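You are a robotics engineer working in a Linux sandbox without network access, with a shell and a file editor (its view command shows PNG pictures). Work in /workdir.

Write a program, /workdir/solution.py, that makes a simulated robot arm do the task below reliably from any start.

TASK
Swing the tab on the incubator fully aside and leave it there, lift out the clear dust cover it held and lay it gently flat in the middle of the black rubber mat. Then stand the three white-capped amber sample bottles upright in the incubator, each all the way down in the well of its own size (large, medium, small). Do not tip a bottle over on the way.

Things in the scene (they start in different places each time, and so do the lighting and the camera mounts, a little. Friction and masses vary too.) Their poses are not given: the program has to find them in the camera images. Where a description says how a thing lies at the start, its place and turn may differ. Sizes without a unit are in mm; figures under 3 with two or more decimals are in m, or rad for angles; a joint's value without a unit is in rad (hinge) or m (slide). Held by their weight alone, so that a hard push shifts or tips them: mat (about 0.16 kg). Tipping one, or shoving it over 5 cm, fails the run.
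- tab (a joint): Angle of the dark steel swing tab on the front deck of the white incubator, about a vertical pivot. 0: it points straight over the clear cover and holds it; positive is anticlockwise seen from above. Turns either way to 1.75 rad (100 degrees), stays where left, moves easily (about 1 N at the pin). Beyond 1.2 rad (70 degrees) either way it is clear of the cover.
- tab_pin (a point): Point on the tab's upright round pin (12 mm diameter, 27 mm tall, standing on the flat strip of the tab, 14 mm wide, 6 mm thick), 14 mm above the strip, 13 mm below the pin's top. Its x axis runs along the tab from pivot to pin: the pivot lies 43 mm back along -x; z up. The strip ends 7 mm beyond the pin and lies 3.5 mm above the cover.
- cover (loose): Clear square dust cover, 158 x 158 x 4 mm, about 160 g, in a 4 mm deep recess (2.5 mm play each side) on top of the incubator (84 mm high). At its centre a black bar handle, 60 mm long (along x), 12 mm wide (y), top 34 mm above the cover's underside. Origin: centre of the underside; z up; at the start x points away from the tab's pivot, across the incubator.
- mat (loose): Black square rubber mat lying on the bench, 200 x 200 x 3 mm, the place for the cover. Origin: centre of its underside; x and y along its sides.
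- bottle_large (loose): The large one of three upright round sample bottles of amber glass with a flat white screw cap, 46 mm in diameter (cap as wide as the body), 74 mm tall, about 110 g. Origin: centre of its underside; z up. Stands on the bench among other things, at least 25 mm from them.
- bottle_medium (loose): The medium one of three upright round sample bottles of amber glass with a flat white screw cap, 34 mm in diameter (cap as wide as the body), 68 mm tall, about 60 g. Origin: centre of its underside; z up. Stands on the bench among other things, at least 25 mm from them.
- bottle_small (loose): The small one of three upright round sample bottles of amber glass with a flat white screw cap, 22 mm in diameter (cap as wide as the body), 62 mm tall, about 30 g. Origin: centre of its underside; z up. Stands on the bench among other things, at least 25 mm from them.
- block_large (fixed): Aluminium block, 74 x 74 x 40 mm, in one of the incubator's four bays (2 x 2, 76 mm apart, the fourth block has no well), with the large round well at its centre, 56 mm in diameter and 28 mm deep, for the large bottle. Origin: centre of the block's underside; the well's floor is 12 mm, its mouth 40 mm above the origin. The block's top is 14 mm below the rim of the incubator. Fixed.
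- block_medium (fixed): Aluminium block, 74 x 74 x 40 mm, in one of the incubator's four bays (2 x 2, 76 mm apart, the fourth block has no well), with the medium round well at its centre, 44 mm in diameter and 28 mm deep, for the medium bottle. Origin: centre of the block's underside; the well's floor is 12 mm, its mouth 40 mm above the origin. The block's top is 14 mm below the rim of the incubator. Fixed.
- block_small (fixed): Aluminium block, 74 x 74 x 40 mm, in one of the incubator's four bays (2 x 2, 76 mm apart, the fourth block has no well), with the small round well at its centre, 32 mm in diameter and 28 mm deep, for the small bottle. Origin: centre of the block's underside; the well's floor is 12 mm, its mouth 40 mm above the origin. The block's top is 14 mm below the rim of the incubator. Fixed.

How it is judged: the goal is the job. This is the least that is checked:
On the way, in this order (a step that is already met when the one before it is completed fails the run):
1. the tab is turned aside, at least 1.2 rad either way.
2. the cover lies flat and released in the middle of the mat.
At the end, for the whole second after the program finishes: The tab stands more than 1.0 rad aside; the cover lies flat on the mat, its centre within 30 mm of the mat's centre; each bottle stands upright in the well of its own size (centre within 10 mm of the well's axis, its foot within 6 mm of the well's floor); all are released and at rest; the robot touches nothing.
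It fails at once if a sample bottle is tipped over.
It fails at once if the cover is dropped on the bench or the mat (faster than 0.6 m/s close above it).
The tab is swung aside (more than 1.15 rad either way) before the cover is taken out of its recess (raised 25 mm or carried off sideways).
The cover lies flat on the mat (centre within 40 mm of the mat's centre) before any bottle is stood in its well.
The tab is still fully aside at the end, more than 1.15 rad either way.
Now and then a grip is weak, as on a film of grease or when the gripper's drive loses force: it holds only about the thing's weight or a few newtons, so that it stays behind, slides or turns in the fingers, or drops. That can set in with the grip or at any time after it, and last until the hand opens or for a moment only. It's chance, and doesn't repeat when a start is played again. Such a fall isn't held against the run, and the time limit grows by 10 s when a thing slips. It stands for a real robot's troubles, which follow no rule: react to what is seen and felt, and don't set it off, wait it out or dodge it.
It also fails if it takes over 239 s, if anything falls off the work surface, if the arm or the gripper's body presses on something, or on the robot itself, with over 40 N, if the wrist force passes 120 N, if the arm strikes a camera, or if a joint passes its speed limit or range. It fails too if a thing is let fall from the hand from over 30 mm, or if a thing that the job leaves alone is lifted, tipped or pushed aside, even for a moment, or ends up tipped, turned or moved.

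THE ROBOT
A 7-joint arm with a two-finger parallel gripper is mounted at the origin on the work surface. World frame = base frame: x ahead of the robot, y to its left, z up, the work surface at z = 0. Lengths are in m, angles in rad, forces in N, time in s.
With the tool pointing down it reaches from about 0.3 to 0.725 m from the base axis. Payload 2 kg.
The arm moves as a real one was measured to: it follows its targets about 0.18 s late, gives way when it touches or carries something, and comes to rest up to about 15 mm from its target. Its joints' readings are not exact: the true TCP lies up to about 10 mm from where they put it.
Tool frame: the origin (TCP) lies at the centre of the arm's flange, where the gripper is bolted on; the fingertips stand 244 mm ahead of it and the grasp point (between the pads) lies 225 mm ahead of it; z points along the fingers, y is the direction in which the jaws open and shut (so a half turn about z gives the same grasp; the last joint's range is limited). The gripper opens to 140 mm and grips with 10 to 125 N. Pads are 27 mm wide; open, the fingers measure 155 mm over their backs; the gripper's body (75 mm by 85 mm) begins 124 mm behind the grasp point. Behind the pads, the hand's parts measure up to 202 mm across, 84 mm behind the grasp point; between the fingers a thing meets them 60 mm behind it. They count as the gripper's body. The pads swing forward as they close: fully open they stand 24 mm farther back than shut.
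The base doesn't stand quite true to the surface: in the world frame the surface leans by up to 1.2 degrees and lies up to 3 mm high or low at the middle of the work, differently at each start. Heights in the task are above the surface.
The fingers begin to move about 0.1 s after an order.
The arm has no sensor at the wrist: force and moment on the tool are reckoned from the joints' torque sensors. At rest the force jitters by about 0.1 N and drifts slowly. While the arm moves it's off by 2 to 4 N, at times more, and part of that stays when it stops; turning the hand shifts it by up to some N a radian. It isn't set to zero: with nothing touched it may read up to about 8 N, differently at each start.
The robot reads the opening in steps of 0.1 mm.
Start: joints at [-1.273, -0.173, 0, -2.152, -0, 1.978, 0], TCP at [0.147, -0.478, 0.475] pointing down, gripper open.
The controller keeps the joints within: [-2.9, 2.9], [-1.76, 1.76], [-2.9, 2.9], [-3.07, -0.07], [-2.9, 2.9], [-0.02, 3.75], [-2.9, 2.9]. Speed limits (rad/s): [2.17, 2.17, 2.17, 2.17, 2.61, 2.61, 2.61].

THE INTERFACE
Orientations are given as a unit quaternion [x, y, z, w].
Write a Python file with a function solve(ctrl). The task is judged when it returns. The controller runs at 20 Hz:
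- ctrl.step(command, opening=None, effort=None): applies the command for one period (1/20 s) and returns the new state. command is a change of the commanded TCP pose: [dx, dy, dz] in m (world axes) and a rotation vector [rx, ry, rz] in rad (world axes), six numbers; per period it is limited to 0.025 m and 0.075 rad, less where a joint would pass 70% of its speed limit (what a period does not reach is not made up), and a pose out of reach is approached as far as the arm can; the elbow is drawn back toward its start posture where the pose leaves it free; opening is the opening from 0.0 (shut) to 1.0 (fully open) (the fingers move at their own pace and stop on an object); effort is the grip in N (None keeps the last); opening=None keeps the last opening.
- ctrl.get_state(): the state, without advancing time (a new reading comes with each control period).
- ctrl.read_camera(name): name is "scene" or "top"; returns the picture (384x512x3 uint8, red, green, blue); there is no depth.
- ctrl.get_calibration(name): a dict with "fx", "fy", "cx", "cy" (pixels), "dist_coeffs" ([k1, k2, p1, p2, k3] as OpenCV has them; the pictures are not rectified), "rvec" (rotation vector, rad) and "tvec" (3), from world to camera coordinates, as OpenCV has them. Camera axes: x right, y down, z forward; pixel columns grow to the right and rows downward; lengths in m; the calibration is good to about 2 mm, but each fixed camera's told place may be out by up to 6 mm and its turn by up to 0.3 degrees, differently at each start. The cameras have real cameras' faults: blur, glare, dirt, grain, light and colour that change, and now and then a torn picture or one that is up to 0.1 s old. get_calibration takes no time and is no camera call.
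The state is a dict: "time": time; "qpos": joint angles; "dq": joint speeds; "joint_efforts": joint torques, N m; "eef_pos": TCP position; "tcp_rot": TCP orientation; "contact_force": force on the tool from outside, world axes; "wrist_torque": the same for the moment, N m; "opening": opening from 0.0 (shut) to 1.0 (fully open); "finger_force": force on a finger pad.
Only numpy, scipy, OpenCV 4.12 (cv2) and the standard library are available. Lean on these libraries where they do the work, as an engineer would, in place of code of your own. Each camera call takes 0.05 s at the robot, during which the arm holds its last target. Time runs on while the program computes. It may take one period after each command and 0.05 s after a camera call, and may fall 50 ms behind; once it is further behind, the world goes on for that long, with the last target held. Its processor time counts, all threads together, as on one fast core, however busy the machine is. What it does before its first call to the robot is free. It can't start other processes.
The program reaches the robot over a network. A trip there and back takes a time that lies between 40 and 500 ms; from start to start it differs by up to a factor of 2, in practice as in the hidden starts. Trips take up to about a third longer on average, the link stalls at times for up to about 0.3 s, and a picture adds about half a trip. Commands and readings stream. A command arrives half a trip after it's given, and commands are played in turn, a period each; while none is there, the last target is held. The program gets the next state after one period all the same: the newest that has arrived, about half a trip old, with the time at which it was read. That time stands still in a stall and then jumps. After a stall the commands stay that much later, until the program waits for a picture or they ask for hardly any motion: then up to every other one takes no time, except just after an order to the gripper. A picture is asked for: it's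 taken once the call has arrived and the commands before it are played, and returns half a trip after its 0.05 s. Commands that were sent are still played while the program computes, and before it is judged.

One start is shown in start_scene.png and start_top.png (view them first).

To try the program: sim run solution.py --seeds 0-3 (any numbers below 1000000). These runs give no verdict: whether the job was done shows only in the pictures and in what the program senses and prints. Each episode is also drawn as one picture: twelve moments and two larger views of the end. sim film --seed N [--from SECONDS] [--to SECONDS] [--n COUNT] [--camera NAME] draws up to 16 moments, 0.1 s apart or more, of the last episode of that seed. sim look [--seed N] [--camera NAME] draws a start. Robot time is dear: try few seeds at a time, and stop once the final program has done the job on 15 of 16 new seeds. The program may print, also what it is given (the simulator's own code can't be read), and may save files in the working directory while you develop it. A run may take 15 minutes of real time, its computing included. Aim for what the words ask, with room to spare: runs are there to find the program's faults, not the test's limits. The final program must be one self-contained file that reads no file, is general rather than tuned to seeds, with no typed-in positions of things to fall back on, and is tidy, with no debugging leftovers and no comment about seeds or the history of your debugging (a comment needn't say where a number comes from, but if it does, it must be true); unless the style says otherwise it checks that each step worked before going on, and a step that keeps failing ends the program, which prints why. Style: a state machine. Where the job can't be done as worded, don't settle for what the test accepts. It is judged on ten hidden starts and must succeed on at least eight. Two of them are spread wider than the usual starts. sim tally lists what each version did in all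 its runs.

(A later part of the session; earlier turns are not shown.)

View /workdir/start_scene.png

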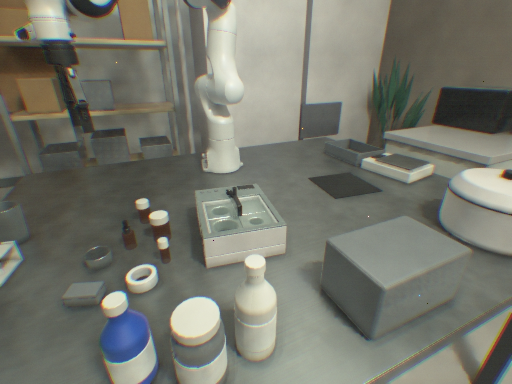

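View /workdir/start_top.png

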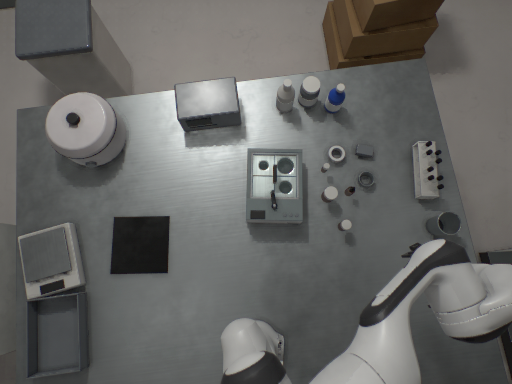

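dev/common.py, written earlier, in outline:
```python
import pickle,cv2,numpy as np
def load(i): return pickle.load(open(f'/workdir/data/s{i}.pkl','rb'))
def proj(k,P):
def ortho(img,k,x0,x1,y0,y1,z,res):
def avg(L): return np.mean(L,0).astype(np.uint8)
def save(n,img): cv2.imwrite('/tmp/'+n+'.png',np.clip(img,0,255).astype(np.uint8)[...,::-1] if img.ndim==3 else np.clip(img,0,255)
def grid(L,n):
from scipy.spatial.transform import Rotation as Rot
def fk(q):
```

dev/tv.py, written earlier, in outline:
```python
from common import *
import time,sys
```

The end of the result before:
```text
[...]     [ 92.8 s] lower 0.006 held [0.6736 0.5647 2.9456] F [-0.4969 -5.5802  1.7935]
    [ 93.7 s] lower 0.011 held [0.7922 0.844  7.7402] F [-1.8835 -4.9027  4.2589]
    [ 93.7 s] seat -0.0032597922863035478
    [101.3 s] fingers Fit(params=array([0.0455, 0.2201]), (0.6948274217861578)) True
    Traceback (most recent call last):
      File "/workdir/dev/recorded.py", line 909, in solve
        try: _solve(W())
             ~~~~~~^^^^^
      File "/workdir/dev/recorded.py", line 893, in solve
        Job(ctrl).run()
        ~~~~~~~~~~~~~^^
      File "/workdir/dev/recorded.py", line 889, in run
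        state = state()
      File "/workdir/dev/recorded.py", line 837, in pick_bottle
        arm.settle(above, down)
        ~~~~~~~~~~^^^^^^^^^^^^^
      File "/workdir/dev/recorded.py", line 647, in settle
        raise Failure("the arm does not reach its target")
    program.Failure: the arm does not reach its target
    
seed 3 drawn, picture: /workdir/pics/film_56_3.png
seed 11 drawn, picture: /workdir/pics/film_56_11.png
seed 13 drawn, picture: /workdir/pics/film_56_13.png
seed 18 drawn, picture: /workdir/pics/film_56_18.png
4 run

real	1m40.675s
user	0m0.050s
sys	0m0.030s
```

```bash
cd /workdir/dev; sim film --seed 3 --from 95 --to 103 --n 12 --camera scene; cat > lg.py <<'E'
from common import *
import sys
log=pickle.load(open('../data/run%s.pkl'%sys.argv[1],'rb'));a,b=float(sys.argv[2]),float(sys.argv[3]);n=0
for e in log:
    if e[0]=='step' and a<=e[-1]['time']<=b:
        s=e[-1];n+=1
        if n%int(sys.argv[4])==0:
            R=Rot.from_quat(s['tcp_rot']).as_matrix();print('%.2f'%s['time'],(s['eef_pos']+.244*R[:,2]).round(4),s['contact_force'].round(1),'gap %.1f ff %.1f'%(s['opening']*140,s['finger_force']),e[1].round(4))
E
python3 lg.py 3 95 104 4; ls -t ../pics | head -1; cp ../pics/$(ls -t ../pics | head -1) /tmp/b.png
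```

View /tmp/b.png

View /workdir/pics/film_56_18.png

```text
picture: /workdir/dev/pics/part_0_3.png
95.26 [ 0.6893 -0.0959  0.0969] [0.1 0.1 1.7] gap 44.8 ff 20.2 [-0.  0.  0. -0. -0. -0.]
95.38 [ 0.6893 -0.0958  0.0969] [-0.  -0.   1.7] gap 44.8 ff 20.2 [-0.     -0.      0.0006  0.     -0.      0.    ]
95.65 [ 0.6893 -0.0958  0.0969] [-0.1  0.1  2. ] gap 44.8 ff 20.2 [-0.  0. -0. -0. -0.  0.]
95.87 [ 0.6893 -0.0959  0.0969] [ 0.  -0.1  2.2] gap 44.8 ff 20.2 [-0.  0. -0. -0. -0.  0.]
96.08 [ 0.6892 -0.0959  0.097 ] [ 0.1 -0.6  0.3] gap 47.1 ff 0.0 [-0.  0. -0. -0. -0.  0.]
96.22 [ 0.6888 -0.0958  0.0968] [ 0.4 -0.9  1.4] gap 60.0 ff 0.0 [-0.  0. -0. -0. -0.  0.]
96.46 [ 0.6887 -0.0958  0.0968] [ 0.4 -1.   1. ] gap 60.0 ff 0.0 [-0.0001  0.      0.0031  0.0001 -0.      0.    ]
96.62 [ 0.6887 -0.0958  0.0968] [ 0.2 -1.   0.9] gap 60.0 ff 0.0 [-0.0002  0.      0.0067  0.0001 -0.0001  0.0001]
96.87 [ 0.6887 -0.0958  0.0968] [ 0.2 -1.2  1. ] gap 60.0 ff 0.0 [-0.0001 -0.      0.0031  0.     -0.      0.    ]
97.07 [ 0.6888 -0.0958  0.0989] [ 0.8 -1.3 -1.9] gap 44.8 ff 20.1 [-0.0032 -0.0055 -0.      0.0019 -0.0003 -0.0222]
97.24 [ 0.6877 -0.0959  0.1106] [-1.4  0.5 -0.9] gap 44.8 ff 19.9 [-0.0066 -0.0103 -0.0001  0.0013 -0.     -0.0469]
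97.43 [ 0.6875 -0.096   0.1347] [-1.5 -0.3 -0.9] gap 44.8 ff 19.9 [-0.0083 -0.013  -0.0001  0.0017 -0.     -0.0594]
97.65 [ 0.6862 -0.1004  0.1462] [-0.4  1.5 -0.6] gap 44.8 ff 19.9 [-0.0083 -0.013  -0.0001  0.0018 -0.     -0.0594]
97.84 [ 0.6716 -0.1263  0.1424] [ 0.1  0.1 -1.8] gap 44.8 ff 19.9 [-0.0065 -0.0103 -0.0001  0.0015  0.     -0.0469]
98.06 [ 0.6423 -0.1813  0.1406] [ 1.3 -0.3 -2.4] gap 44.8 ff 19.9 [-0.003  -0.0048 -0.0001  0.0007  0.     -0.0219]
98.26 [ 0.6064 -0.2387  0.1418] [ 0.6 -0.  -2.2] gap 44.8 ff 19.9 [ 0.0013 -0.0008 -0.0046  0.0018 -0.0006  0.0133]
98.44 [ 0.5745 -0.2842  0.142 ] [-0.2  1.6 -1.6] gap 44.8 ff 19.9 [ 0.      0.     -0.0074 -0.0001 -0.      0.0003]
98.67 [ 0.5477 -0.3201  0.1413] [-0.7 -2.  -0.4] gap 44.8 ff 19.9 [ 0.0001  0.     -0.0049 -0.0001  0.     -0.0001]
98.86 [ 0.5426 -0.3265  0.1385] [ 0.  -0.4 -0.4] gap 44.8 ff 19.9 [-0.      0.0001  0.0001 -0.0033  0.0022 -0.0015]
99.07 [ 0.545  -0.3217  0.12  ] [-0.4  0.4 -0.5] gap 44.8 ff 19.9 [-0.      0.0001  0.0001 -0.0034  0.0021 -0.0015]
99.22 [ 0.5497 -0.3227  0.1088] [-0.7 -0.2 11.4] gap 44.8 ff 23.0 [-0.0002  0.0001  0.0003  0.     -0.0002  0.    ]
99.45 [ 0.5519 -0.3245  0.1089] [-1.5  1.9 15. ] gap 44.8 ff 23.2 [-0.0003  0.0002  0.0003  0.     -0.0002  0.    ]
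99.67 [ 0.5523 -0.3249  0.1089] [-2.4  1.6 14.4] gap 44.8 ff 23.2 [ 0.0001  0.0001 -0.0011 -0.0051 -0.0063  0.0003]
99.82 [ 0.5526 -0.325   0.1089] [-1.  -0.2 13.9] gap 44.8 ff 23.2 [-0.0002  0.0002 -0.0038  0.0008  0.003  -0.0028]
100.05 [ 0.5528 -0.3251  0.1089] [-2.   0.5 14.7] gap 44.8 ff 23.3 [-0.0001  0.0001 -0.0019  0.0005  0.0015 -0.0014]
100.26 [ 0.5536 -0.3255  0.1088] [-2.1  2.  17.8] gap 44.8 ff 23.5 [-0.0002  0.0001  0.0002  0.     -0.0001  0.    ]
100.43 [ 0.5549 -0.3258  0.1084] [-3.1  2.7 22.1] gap 44.8 ff 23.9 [-0.0001  0.0001  0.0002  0.     -0.0001  0.    ]
100.67 [ 0.5568 -0.3261  0.1079] [-1.9  1.6 26.5] gap 44.8 ff 24.5 [-0.0001  0.0001  0.0002  0.     -0.0001  0.    ]
100.87 [ 0.5573 -0.3261  0.1079] [-2.   1.8 25.8] gap 44.8 ff 24.6 [-0.0001  0.0001  0.0001  0.     -0.0001  0.    ]
101.04 [ 0.5571 -0.3261  0.1079] [-2.1  0.7 25.6] gap 44.8 ff 24.6 [-0.0005 -0.0001 -0.0034  0.0014  0.0024  0.0024]
101.19 [ 0.557  -0.3261  0.1079] [-1.5  1.7 25.5] gap 44.8 ff 24.6 [-0.0004 -0.     -0.0028  0.0017  0.0029  0.002 ]
101.35 [ 0.5568 -0.3261  0.1079] [-1.2  1.9 25.7] gap 44.8 ff 24.5 [ 0.      0.0001  0.     -0.0002  0.0001 -0.0013]
101.62 [ 0.5567 -0.326   0.1078] [-2.   2.1 28.6] gap 44.8 ff 24.7 [ 0.      0.0001  0.     -0.0003  0.0001 -0.0021]
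101.87 [ 0.5581 -0.3262  0.1069] [ 0.5  1.3 35.2] gap 44.8 ff 25.6 [ 0.      0.0001  0.     -0.0003  0.0001 -0.0022]
102.07 [ 0.559  -0.3263  0.1066] [-0.6  2.7 35.9] gap 44.8 ff 25.9 [ 0.      0.0001  0.     -0.0003  0.0001 -0.0021]
102.26 [ 0.5591 -0.3263  0.1066] [-0.7  2.6 35.9] gap 44.8 ff 25.9 [ 0.001  -0.0013 -0.0014  0.0043  0.0024  0.0129]
102.42 [ 0.5592 -0.3263  0.1066] [-0.3  2.6 35.5] gap 44.8 ff 25.9 [-0.0005 -0.0001 -0.0034  0.0036  0.007   0.0021]
102.62 [ 0.5593 -0.3263  0.1066] [-0.4  2.5 36.2] gap 44.8 ff 26.0 [-0.0001 -0.     -0.0007  0.0007  0.0013  0.0004]
102.87 [ 0.5594 -0.3262  0.1065] [-0.4  2.  37.4] gap 44.8 ff 26.0 [ 0.      0.0001  0.     -0.0002  0.0001 -0.001 ]
103.07 [ 0.5591 -0.3263  0.1061] [ 0.   2.5 41.3] gap 44.8 ff 26.5 [ 0.      0.0001  0.     -0.0003  0.0001 -0.0012]
103.22 [ 0.5589 -0.3262  0.1057] [ 1.   3.  44.3] gap 44.8 ff 26.9 [ 0.      0.0001  0.     -0.0003  0.0001 -0.0013]
103.44 [ 0.5589 -0.3261  0.1057] [ 0.3  3.4 45.1] gap 44.8 ff 26.9 [ 0.0014 -0.0008 -0.0014  0.0026  0.0032  0.001 ]
103.67 [ 0.5589 -0.3261  0.1057] [ 0.3  3.2 45.6] gap 44.8 ff 26.9 [-0.0006 -0.0001 -0.0033  0.0038  0.0067  0.0019]
103.87 [ 0.5589 -0.3261  0.1057] [ 0.5  3.3 45.6] gap 44.8 ff 26.9 [-0.0001 -0.     -0.0006  0.0008  0.0012  0.0004]
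film_56_18.png
```

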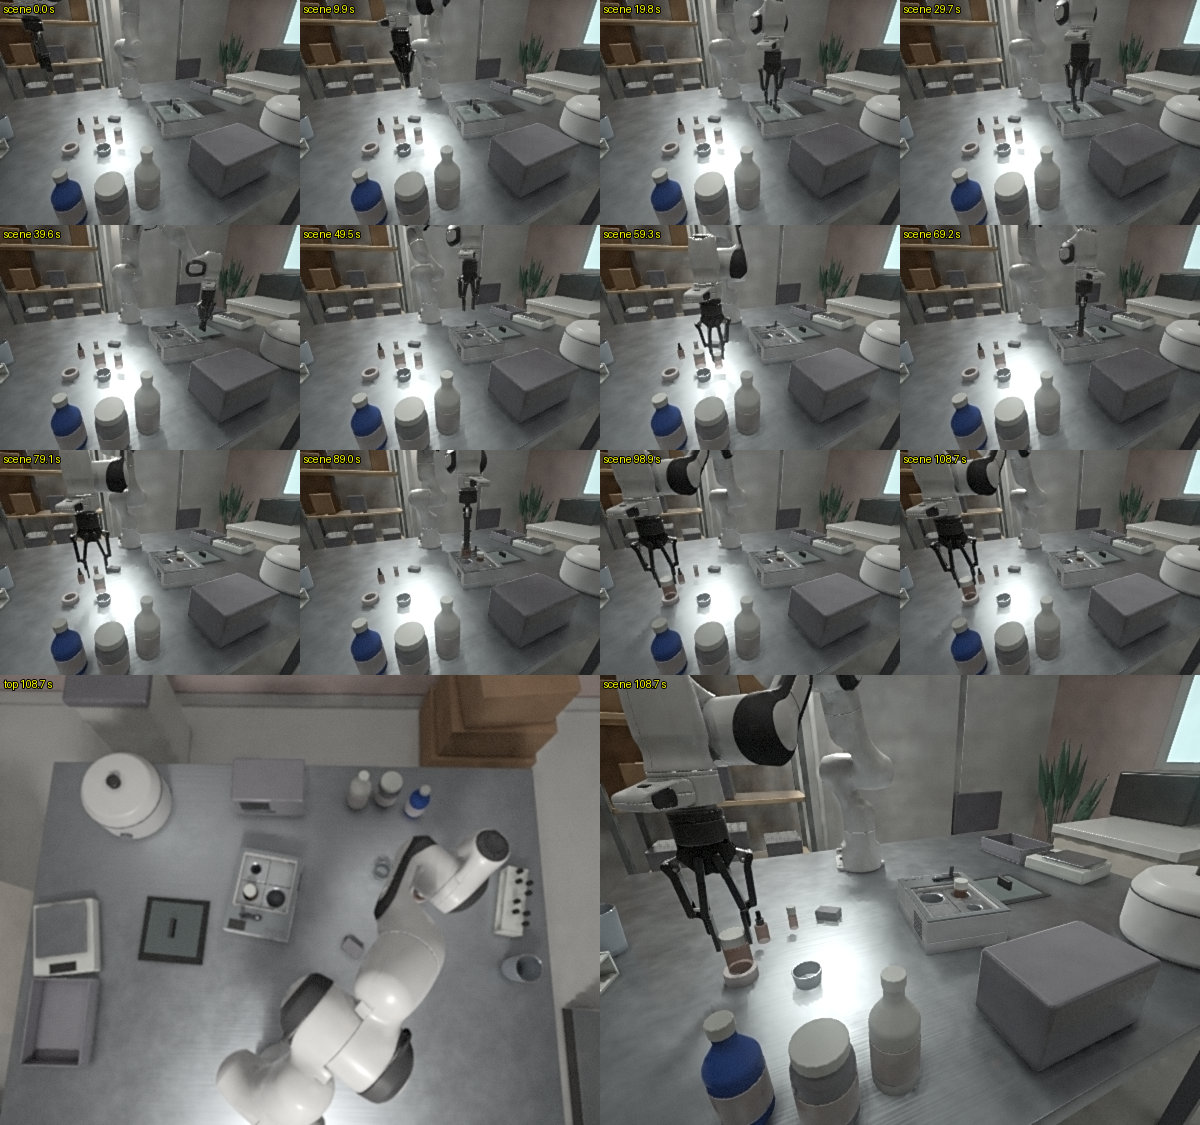

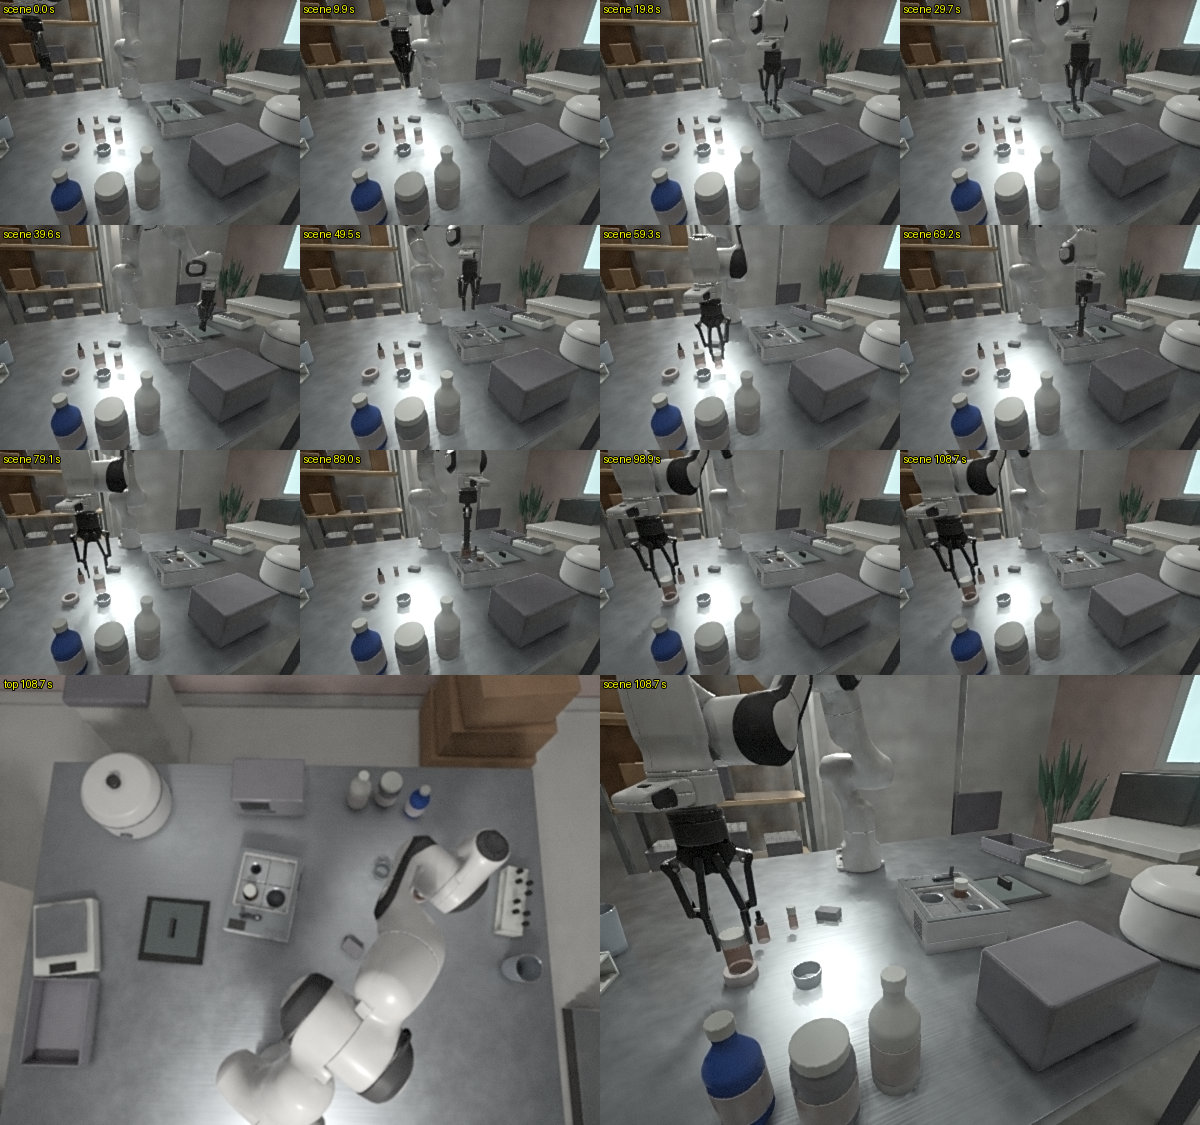

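```bash
cd /workdir/dev; rm -rf pics; cp ../solution.py v1.py; cat > acc.py <<'E'
from common import *
import sys,importlib,io,contextlib
M=importlib.import_module(sys.argv[1]);globals().update({k:v for k,v in vars(M).items() if k[0]!='_'})
class End(Exception): pass
class Replay:
    def __init__(s,log): s.log=log;s.i=0
    def nxt(s,k):
        if s.i>=len(s.log): raise End
        e=s.log[s.i];s.i+=1;assert e[0]==k,(e[0],k,s.i);return e[-1]
    def get_calibration(s,n): return s.nxt('cal')
    def get_state(s): return s.nxt('state')
    def read_camera(s,n): return s.nxt('pic')
    def step(s,*a): return s.nxt('step')
if __name__=='__main__':
  for sd in sys.argv[2:]:
    log=pickle.load(open('../data/run%s.pkl'%sd,'rb'));j=Job(Replay(log))
    with contextlib.redirect_stdout(io.StringIO()):
        try: j.run()
        except Exception as e: print(repr(e),file=sys.stderr)
    S=j.survey;print(sd,'joints',S['joints']*1e3,'bench',S['bench']*1e3,'\n  top',S['top']*1e3,'scene',S['scene']*1e3)
    top=develop([[e for e in log if e[0]=='pic' and e[1]=='top'][-1][2]],'top',S.calibrations['top']);v=S.view('top');out=[]
    for b in BOTTLES:
        c=j.on_incubator(*j.bays[b],FLOOR_Z)
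        def model(p): return [(n,v.pixels(s+c+[p[0],p[1],0])) for n,s in [('well',cylinder(b.well,.028)-[p[0],p[1],0]),('glass',cylinder(b.radius,.028,b.height-.02))]+bottle_layers(b)[2:3]+[('cap',cylinder(b.radius-.0012,b.height))]]
        f=fit_model([top.grey],pixels_near(v.pixels(cylinder(b.radius,b.height)+c),3,top.grey.shape),model,[0,0,0,0],[.01,.01,.004,.004])
        los=(c-S.view('scene').place)[:2];los/=np.linalg.norm(los)
        out.append('%s depth %.1f right %.1f (%.2f)'%(b.name,f.params[2:]@los*1e3,f.params[2:]@[los[1],-los[0]]*1e3,f.explained))
    print('  ',' | '.join(out))
E
OMP_NUM_THREADS=1 python3 acc.py v1 1 11 13
cat > feat.py <<'E'
from tv import *
import multiprocessing as mp
def prep(i):
    d=load(i);cal={c:d[c+'_cal'] for c in('top','scene')};S=Survey(cal)
    top,scene=(develop(d[c][:3],c,cal[c]) for c in cal)
    tv=S.view('top');inc=find_incubator(top,tv);K=square(.07,RIM_Z);W={};tab=0
    for it in range(2):
        f=fit_incubator(top,tv,inc,W,tab,True,1);S.add('inc',inc,[.02,.02,.1]);tab+=f.params[3]
        S.observe(lambda:S.view('top').pixels(placed(K,S['inc'])),tv.pixels(placed(K,inc+[0,0,f.params[2]]))+f.params[:2],.3)
        inc=S['inc'];bays,mg=find_wells(top,tv,inc);W={bays[b]:b.well for b in BOTTLES}
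    sv=S.view('scene');g=fit_incubator(scene,sv,inc,W,tab,True,8);c=sv.pixels(placed([0,0,RIM_Z],inc))
    S.observe(lambda:S.view('scene').pixels(placed([0,0,RIM_Z],S['inc'])),c+g.params[:2],.3)
    return S,Shot(top,S.view('top'),f.shades['ledge'][0]),Shot(scene,S.view('scene'),g.shades['ledge'][0])
def one(i):
    S,T,C=prep(i);fb=find_bottles(T,C,BOTTLES,S['inc']);rows=[]
    if i==18: fb[BOTTLES[2]]=(0,np.array([.366,-.29]))
    grid=floor_grid((0.15, 0.76), (-0.62, -0.05), 0.002, 0)
    for b in BOTTLES:
        sc=bottle_scores(T,C,b,grid)
        for k in range(6):
            best=np.unravel_index(sc.argmax(),sc.shape);p=grid[best][:2];s=sc[best];sc[np.linalg.norm(grid-grid[best],axis=2)<.025]=-9
            kind=1 if np.linalg.norm(p-fb[b][1])<.01 else 2 if any(np.linalg.norm(p-fb[o][1])<.035 for o in BOTTLES) else 0
            if kind==2 or s<.3: continue
            ft,fs=fit_bottle(T,b,p,1),fit_bottle(C,b,p,3)
            rows.append([i,kind,b.radius*1e3,s,ft.explained,fs.explained,(ft.params[2]-b.radius)*1e3,(fs.params[2]-b.radius)*1e3,ft.shades['cap'][0]/T.white,fs.shades['cap'][0]/C.white,fs.shades['cap side'][0]/C.white,fs.shades['glass'][1],fs.shades['cap side'][1],*fs.params[:2]])
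    return rows
if __name__=='__main__':
  with mp.Pool(4) as P: R=np.array(sum(P.map(one,range(48)),[]))
  np.set_printoptions(precision=2,linewidth=200,threshold=9999);print('seed kind r score expT expS drT drS capT capS side amber capamber du dv')
  t=R[R[:,1]==1];print(np.percentile(t,[0,3,50,97,100],axis=0));print(t[np.argsort(t[:,3])[:8]]);f=R[R[:,1]==0];print(f[np.argsort(-f[:,3])[:22]]);np.save('R.npy',R)
E
OMP_NUM_THREADS=1 python3 feat.py
```

```text
1 joints [ 5.4565  1.9371  5.3213 -5.1548  2.4933 -3.3948 -0.0001] bench [-1.4649  9.3854 -0.9167] 
  top [-2.7286 -3.9843 -0.6354  3.6955 -4.7226 -1.0967  1.6398] scene [ 0.4096  0.079  -2.3405 -1.3919  2.3264  2.3578  0.2055]
   large depth -3.4 right 1.9 (0.93) | medium depth -4.4 right 1.2 (0.97) | small depth -4.2 right -1.1 (0.96)
11 joints [ 3.147   1.5648  3.172  -4.2512  1.8109 -4.8548 -0.0008] bench [-0.0806 11.7781 -1.1102] 
  top [-3.5741 -1.2556 -2.6107  4.7168 -0.7957 -1.4199  2.0665] scene [ 1.1357 -0.4191 -0.6606  1.3355  1.9342  0.1475 -0.6458]
   large depth -2.2 right -0.9 (0.89) | medium depth -2.8 right -1.3 (0.93) | small depth -2.1 right 0.1 (0.92)
13 joints [ 4.2802  1.777   5.6198 -4.8565  1.5561 -4.2219  0.0001] bench [-4.7251  3.8589 -0.9706] 
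  top [-0.2074 -1.0758 -0.8535  0.4572 -1.6455 -1.2296  1.1189] scene [ 1.9372 -0.0001 -2.1641  1.9322  0.3648  0.1897 -1.1594]
   large depth -4.2 right 1.5 (0.95) | medium depth -5.9 right -0.7 (0.95) | small depth -5.2 right -1.5 (0.95)
seed kind r score expT expS drT drS capT capS side amber capamber du dv
[[ 0.    1.   11.    0.95  0.71  0.56 -3.18 -2.33  0.8   0.79  0.55  1.73 -8.66 -2.59 -4.03]
 [ 1.    1.   11.    1.18  0.81  0.72 -2.82 -1.73  0.88  0.95  0.58 10.82 -5.78 -1.88 -3.38]
 [23.5   1.   17.    1.98  0.95  0.95 -1.72 -1.22  1.09  1.21  0.94 28.77 -0.54 -0.07 -0.52]
 [46.    1.   23.    2.34  0.98  0.98  1.3  -0.39  1.48  1.7   1.18 45.86  4.46  1.3   2.76]
 [47.    1.   23.    2.39  0.99  0.98  1.83  3.15  1.72  1.86  1.67 51.3  14.83  2.77  4.39]]
[[16.    1.   23.    0.95  0.91  0.7  -2.35 -0.88  1.33  1.38  0.81  1.73  0.82 -0.43 -1.  ]
 [33.    1.   11.    1.05  0.94  0.75  1.16  3.15  1.1   0.99  0.57 20.8   0.02  1.2  -2.42]
 [14.    1.   11.    1.12  0.91  0.95  0.59 -1.06  1.01  1.23  1.13 44.39 -2.08 -0.05 -1.78]
 [39.    1.   23.    1.13  0.87  0.72 -1.14 -0.41  1.22  1.34  1.04 28.13  1.39  0.56 -0.03]
 [18.    1.   17.    1.17  0.87  0.95 -1.7  -1.55  1.05  1.71  1.04 12.25  4.35 -0.06  0.81]
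 [15.    1.   11.    1.22  0.92  0.94 -3.18 -1.21  1.49  1.29  0.96 10.13  0.96 -0.13  2.19]
 [25.    1.   17.    1.24  0.89  0.96 -2.84 -1.44  1.27  1.18  1.06 10.39 -0.27 -0.1  -3.11]
 [39.    1.   11.    1.27  0.93  0.96 -1.93 -1.5   1.25  1.34  1.12 29.86  1.39  0.36  1.2 ]]
[[18.    0.   11.    1.37  0.72  0.67  2.84  3.32  0.76  1.19  1.27  8.99  1.09 -6.19  2.06]
 [35.    0.   11.    1.11  0.89  0.76  4.45  2.99  0.71  1.54  1.58  8.61  0.03 -3.19  0.7 ]
 [34.    0.   17.    1.09  0.92  0.86 -1.27  3.87  0.71  1.03  0.58 -1.44  0.06 -1.24 -0.03]
 [26.    0.   11.    1.07  0.76  0.64  4.48  3.    0.74  1.1   1.21  5.63  0.69 -4.22  0.39]
 [35.    0.   17.    0.99  0.74  0.85  1.19  6.03  0.89  1.49  1.52  3.59  0.07 -1.48 -0.05]
 [ 4.    0.   23.    0.96  0.09  0.94 -0.32 -6.66  1.25  1.63  1.65 10.17 -0.55  0.03 -0.1 ]
 [38.    0.   11.    0.95  0.77  0.69  1.67  3.43  1.05  0.7   0.72 -2.7  -0.05 -3.56  1.18]
 [22.    0.   11.    0.94  0.67  0.99 -1.79  9.06  0.71  1.14  1.11 39.35 -6.99 -3.59  2.99]
 [35.    0.   17.    0.93  0.86  0.76 -0.52  0.89  0.69  1.55  1.57  8.07  0.07 -2.93  3.36]
 [18.    0.   17.    0.91  0.78  0.73  5.94 -4.38  0.96  1.17  0.82 15.    3.   -0.15  3.52]
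 [38.    0.   11.    0.89  0.78  0.97 -1.5   5.92  0.96  1.11  1.05 26.82  0.17 -2.73  3.1 ]
 [ 4.    0.   11.    0.88  0.71  0.82  0.11  5.52  1.19  1.68  1.69  2.89  0.44 -6.26 -2.74]
 [18.    0.   17.    0.87  0.66  0.82  0.86  6.99  0.92  1.66  1.82  1.97 -0.3  -2.11 -0.29]
 [38.    0.   17.    0.86  0.66  0.91 -1.73 -0.04  0.95  1.11  1.04 26.53  0.45  0.58  4.86]
 [29.    0.   11.    0.85  0.69  0.95  1.09  4.36  0.65  1.16  1.03 15.83 -0.16 -0.71  2.62]
 [ 4.    0.   17.    0.83  0.67  0.95 -0.84 12.91  1.02  1.59  1.61  1.11  0.24 -2.41 -0.81]
 [46.    0.   23.    0.82  0.31  0.73  3.45 -0.19  0.87  0.77  1.32 12.3  -2.03 -0.4  -1.5 ]
 [20.    0.   17.    0.82  0.42  0.96 -2.14 -0.48  0.86  1.76  1.04 14.22  3.29  1.32  4.2 ]
 [14.    0.   11.    0.81  0.83  0.99  1.73  8.26  0.77  1.17  1.05 47.9  -2.92  3.11  1.  ]
 [ 4.    0.   17.    0.8   0.78  0.9  -4.48 -0.6   1.24  1.64  1.63  9.91 -0.33  0.36  1.17]
 [22.    0.   17.    0.8   0.74  0.77 -2.99 -5.5   0.88  1.29  1.2   7.78 -0.72 -0.45  2.42]
 [ 4.    0.   23.    0.8   0.79  0.67 -0.3   1.13  0.63  0.96  0.92  1.25 -2.67 -3.65 -0.69]]
```

```bash
cd /workdir/dev; cat > fb.py <<'E'
import sys;sys.argv=['x','v1']
from acc import *
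from tv import ov
calls=[];orig=M.fit_fingers
def spy(*a): calls.append(a);return orig(*a)
M.fit_fingers=spy
for sd in(1,3,11,13,18):
    j=Job(Replay(pickle.load(open('../data/run%s.pkl'%sd,'rb'))))
    with contextlib.redirect_stdout(io.StringIO()):
        try: j.run()
        except Exception as e: pass
    calls.append(None)
pickle.dump([c and [tuple(x) if isinstance(x,tuple) else x for x in c] for c in calls],open('/tmp/calls.pkl','wb'))
L=[]
for c in calls:
    if c is None: print();continue
    pic,bd,v,tip,R,gap,srch=c;f=orig(*c);s='%s'%f.params
    for gam in(1,2.2):
        g=lambda im:(255*(im/255)**gam).astype(np.float32)
        def model(p): return [('finger',v.pixels(tip+(sh+np.sign(sh-sh.mean(0))*p[0])@R.T)) for sh in finger_shapes(gap)]
        ends=v.pixels(tip+np.vstack(finger_shapes(gap,.025)[:2])@R.T)+f.params
        h=fit_model([g(pic.grey)],pixels_near(ends,4,pic.grey.shape),model,[*f.params,0],[5,5,.002],0,[g(bd.grey)]);s+=' | %s %.2f'%(h.params*[1,1,1e3],h.explained)
    print(s);im=np.dstack([np.clip(pic.grey,0,255).astype(np.uint8)]*3)
    L.append(ov(im,[('f',v.pixels(tip+sh@R.T)) for sh in finger_shapes(gap)],f.params,v.pixels(tip)+f.params-[0,5],(20,16),9))
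save('a',grid(L,5))
E
OMP_NUM_THREADS=1 python3 fb.py
```

View /tmp/a.png

```text
[ 0.9636 -0.9717] | [ 0.7339 -0.4546 -1.1072] 1.00 | [ 0.7308 -0.525  -0.5825] 1.00
[1.1373 0.0458] | [ 1.2764  0.726  -1.0859] 0.94 | [ 1.2381  0.6493 -0.682 ] 0.94
[-0.419   0.3738] | [-0.3356  1.1548 -1.244 ] 0.93 | [-0.3498  1.1478 -0.9304] 0.92
[-0.2883  0.1557] | [-0.1666  1.6304 -1.5056] 0.90 | [-0.1722  1.5784 -1.1815] 0.90

[ 3.2889 -1.296 ] | [ 3.2751 -0.4375 -0.8745] 0.94 | [ 3.2167 -0.4822 -0.5634] 0.97
[-1.4222 -0.0341] | [-1.3966  0.4029 -1.1154] 0.59 | [-1.4421  0.5512 -1.1521] 0.29
[-0.3221  1.0024] | [-0.1926  1.4918 -1.1284] 0.80 | [-0.2304  1.4867 -1.0119] 0.70

[ 0.8826 -1.8595] | [ 0.9988 -0.7882 -1.3123] 0.93 | [ 0.9427 -0.834  -0.9764] 0.95
[-0.7222 -0.3774] | [-0.519   0.3518 -1.0716] 0.97 | [-0.576   0.1731 -0.3843] 0.97
[-0.3238  0.4159] | [-0.3894  0.8336 -0.8528] 0.96 | [-0.3284  0.7356 -0.2942] 0.96
[-0.1971  0.2808] | [-0.1302  0.6382 -0.6568] 0.98 | [-0.1489  0.5476 -0.0518] 0.98

[ 1.988  -1.1322] | [ 1.9372 -0.4718 -0.9634] 0.98 | [ 1.9131 -0.5153 -0.4878] 0.98
[ 0.3825 -0.0518] | [ 0.4686  0.4901 -0.983 ] 0.88 | [ 0.3698  0.2062 -0.2898] 0.89
[0.2884 0.1398] | [ 0.5789  0.8301 -1.3938] 0.75 | [ 0.6708  0.9004 -1.19  ] 0.52
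[0.2292 0.9014] | [ 0.4958  1.549  -0.8396] 0.71 | [ 0.4158  1.3834 -0.2864] 0.61

[2.419  0.9073] | [ 2.3191  1.5963 -1.1056] 0.96 | [ 2.2667  1.4558 -0.5028] 0.98
[ 0.3432 -0.3715] | [ 0.3505  0.3627 -0.8624] 0.92 | [ 0.3315  0.2776 -0.4032] 0.89
[0.2719 0.2269] | [ 0.3115  0.5565 -0.5751] 0.96 | [ 0.2739  0.509  -0.1453] 0.97
[0.0455 0.2201] | [ 0.0502  0.3635 -0.1558] 0.66 | [-0.0739 -0.0056  0.7435] 0.60
```

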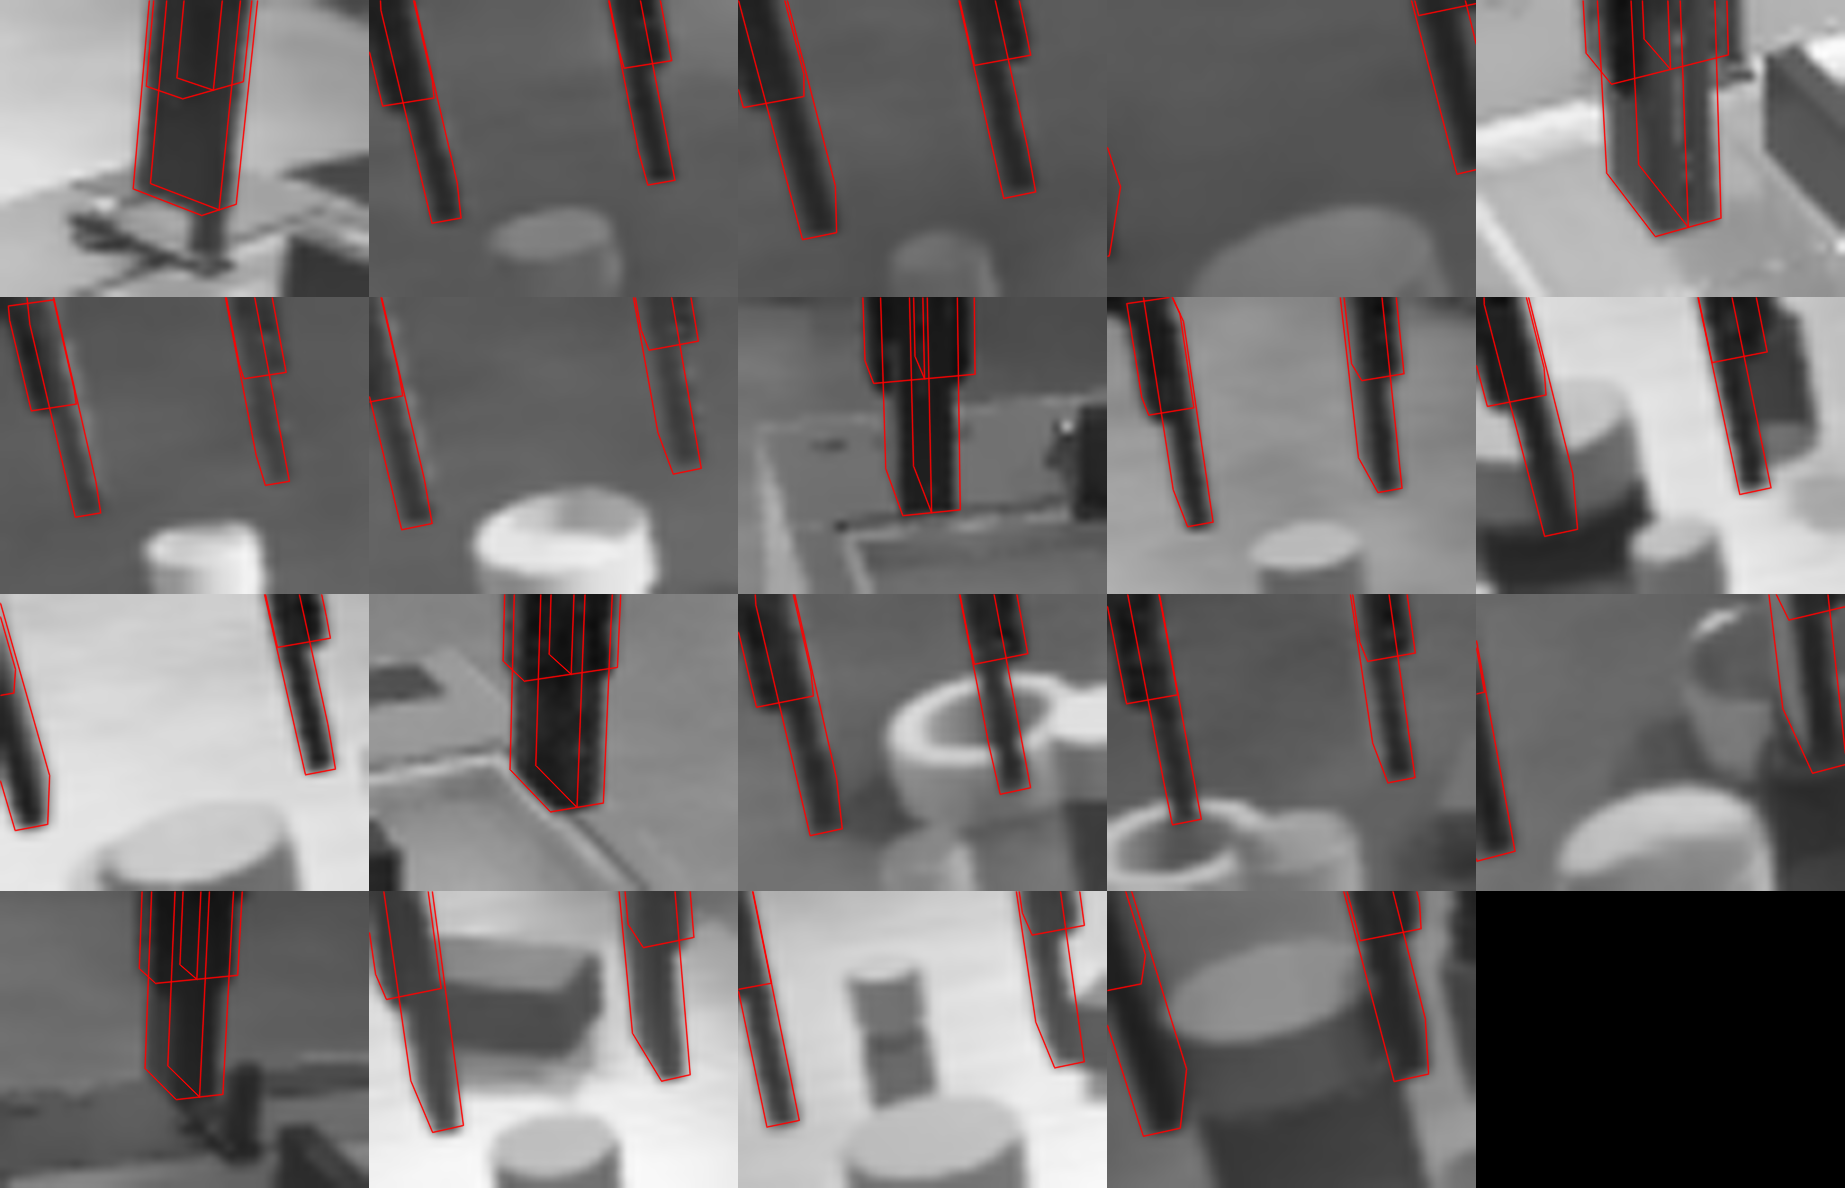

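```bash
cd /workdir/dev; python3 -c "
from common import *
d=load(1)
a=cv2.resize(avg(d['top'])[60:190,40:380],None,fx=5,fy=5,interpolation=cv2.INTER_CUBIC);b=cv2.resize(avg(d['scene'])[140:384,172:512],None,fx=5,fy=5,interpolation=cv2.INTER_CUBIC)
def cyl(x,y,r,zs):
    for z in zs:
        t=np.linspace(0,6.3,40);P=np.c_[x+r*np.cos(t),y+r*np.sin(t),0*t+z]
        cv2.polylines(a,[((proj(d['top_cal'],P)-[39.5,59.5])*5).astype(np.int32)],True,(255,0,0));cv2.polylines(b,[((proj(d['scene_cal'],P)-[171.5,139.5])*5).astype(np.int32)],True,(255,0,0))
def tri(u,v):
    P=[np.array([[k['fx'],0,k['cx']],[0,k['fy'],k['cy']],[0,0,1]])@np.c_[cv2.Rodrigues(k['rvec'])[0],k['tvec']] for k in(d['top_cal'],d['scene_cal'])]
    X=cv2.triangulatePoints(*P,np.array(u,float),np.array(v,float))[:,0];return X[:3]/X[3]
w=tri((301,91),(255,254));j=tri((325,94),(193,313));bl=tri((354,100),(103,299));print(w,j,bl)
cyl(*w[:2],.035,[0,.11]);cyl(*w[:2],.014,[w[2]]);cyl(*j[:2],.036,[j[2]]);cyl(.76,.49,.125,[0,.12])
save('a',np.vstack([a,b]))"
```

View /tmp/a.png

```text
[ 0.8286 -0.2148  0.1546] [ 0.8397 -0.3059  0.1053] [ 0.7991 -0.397   0.1339]
```

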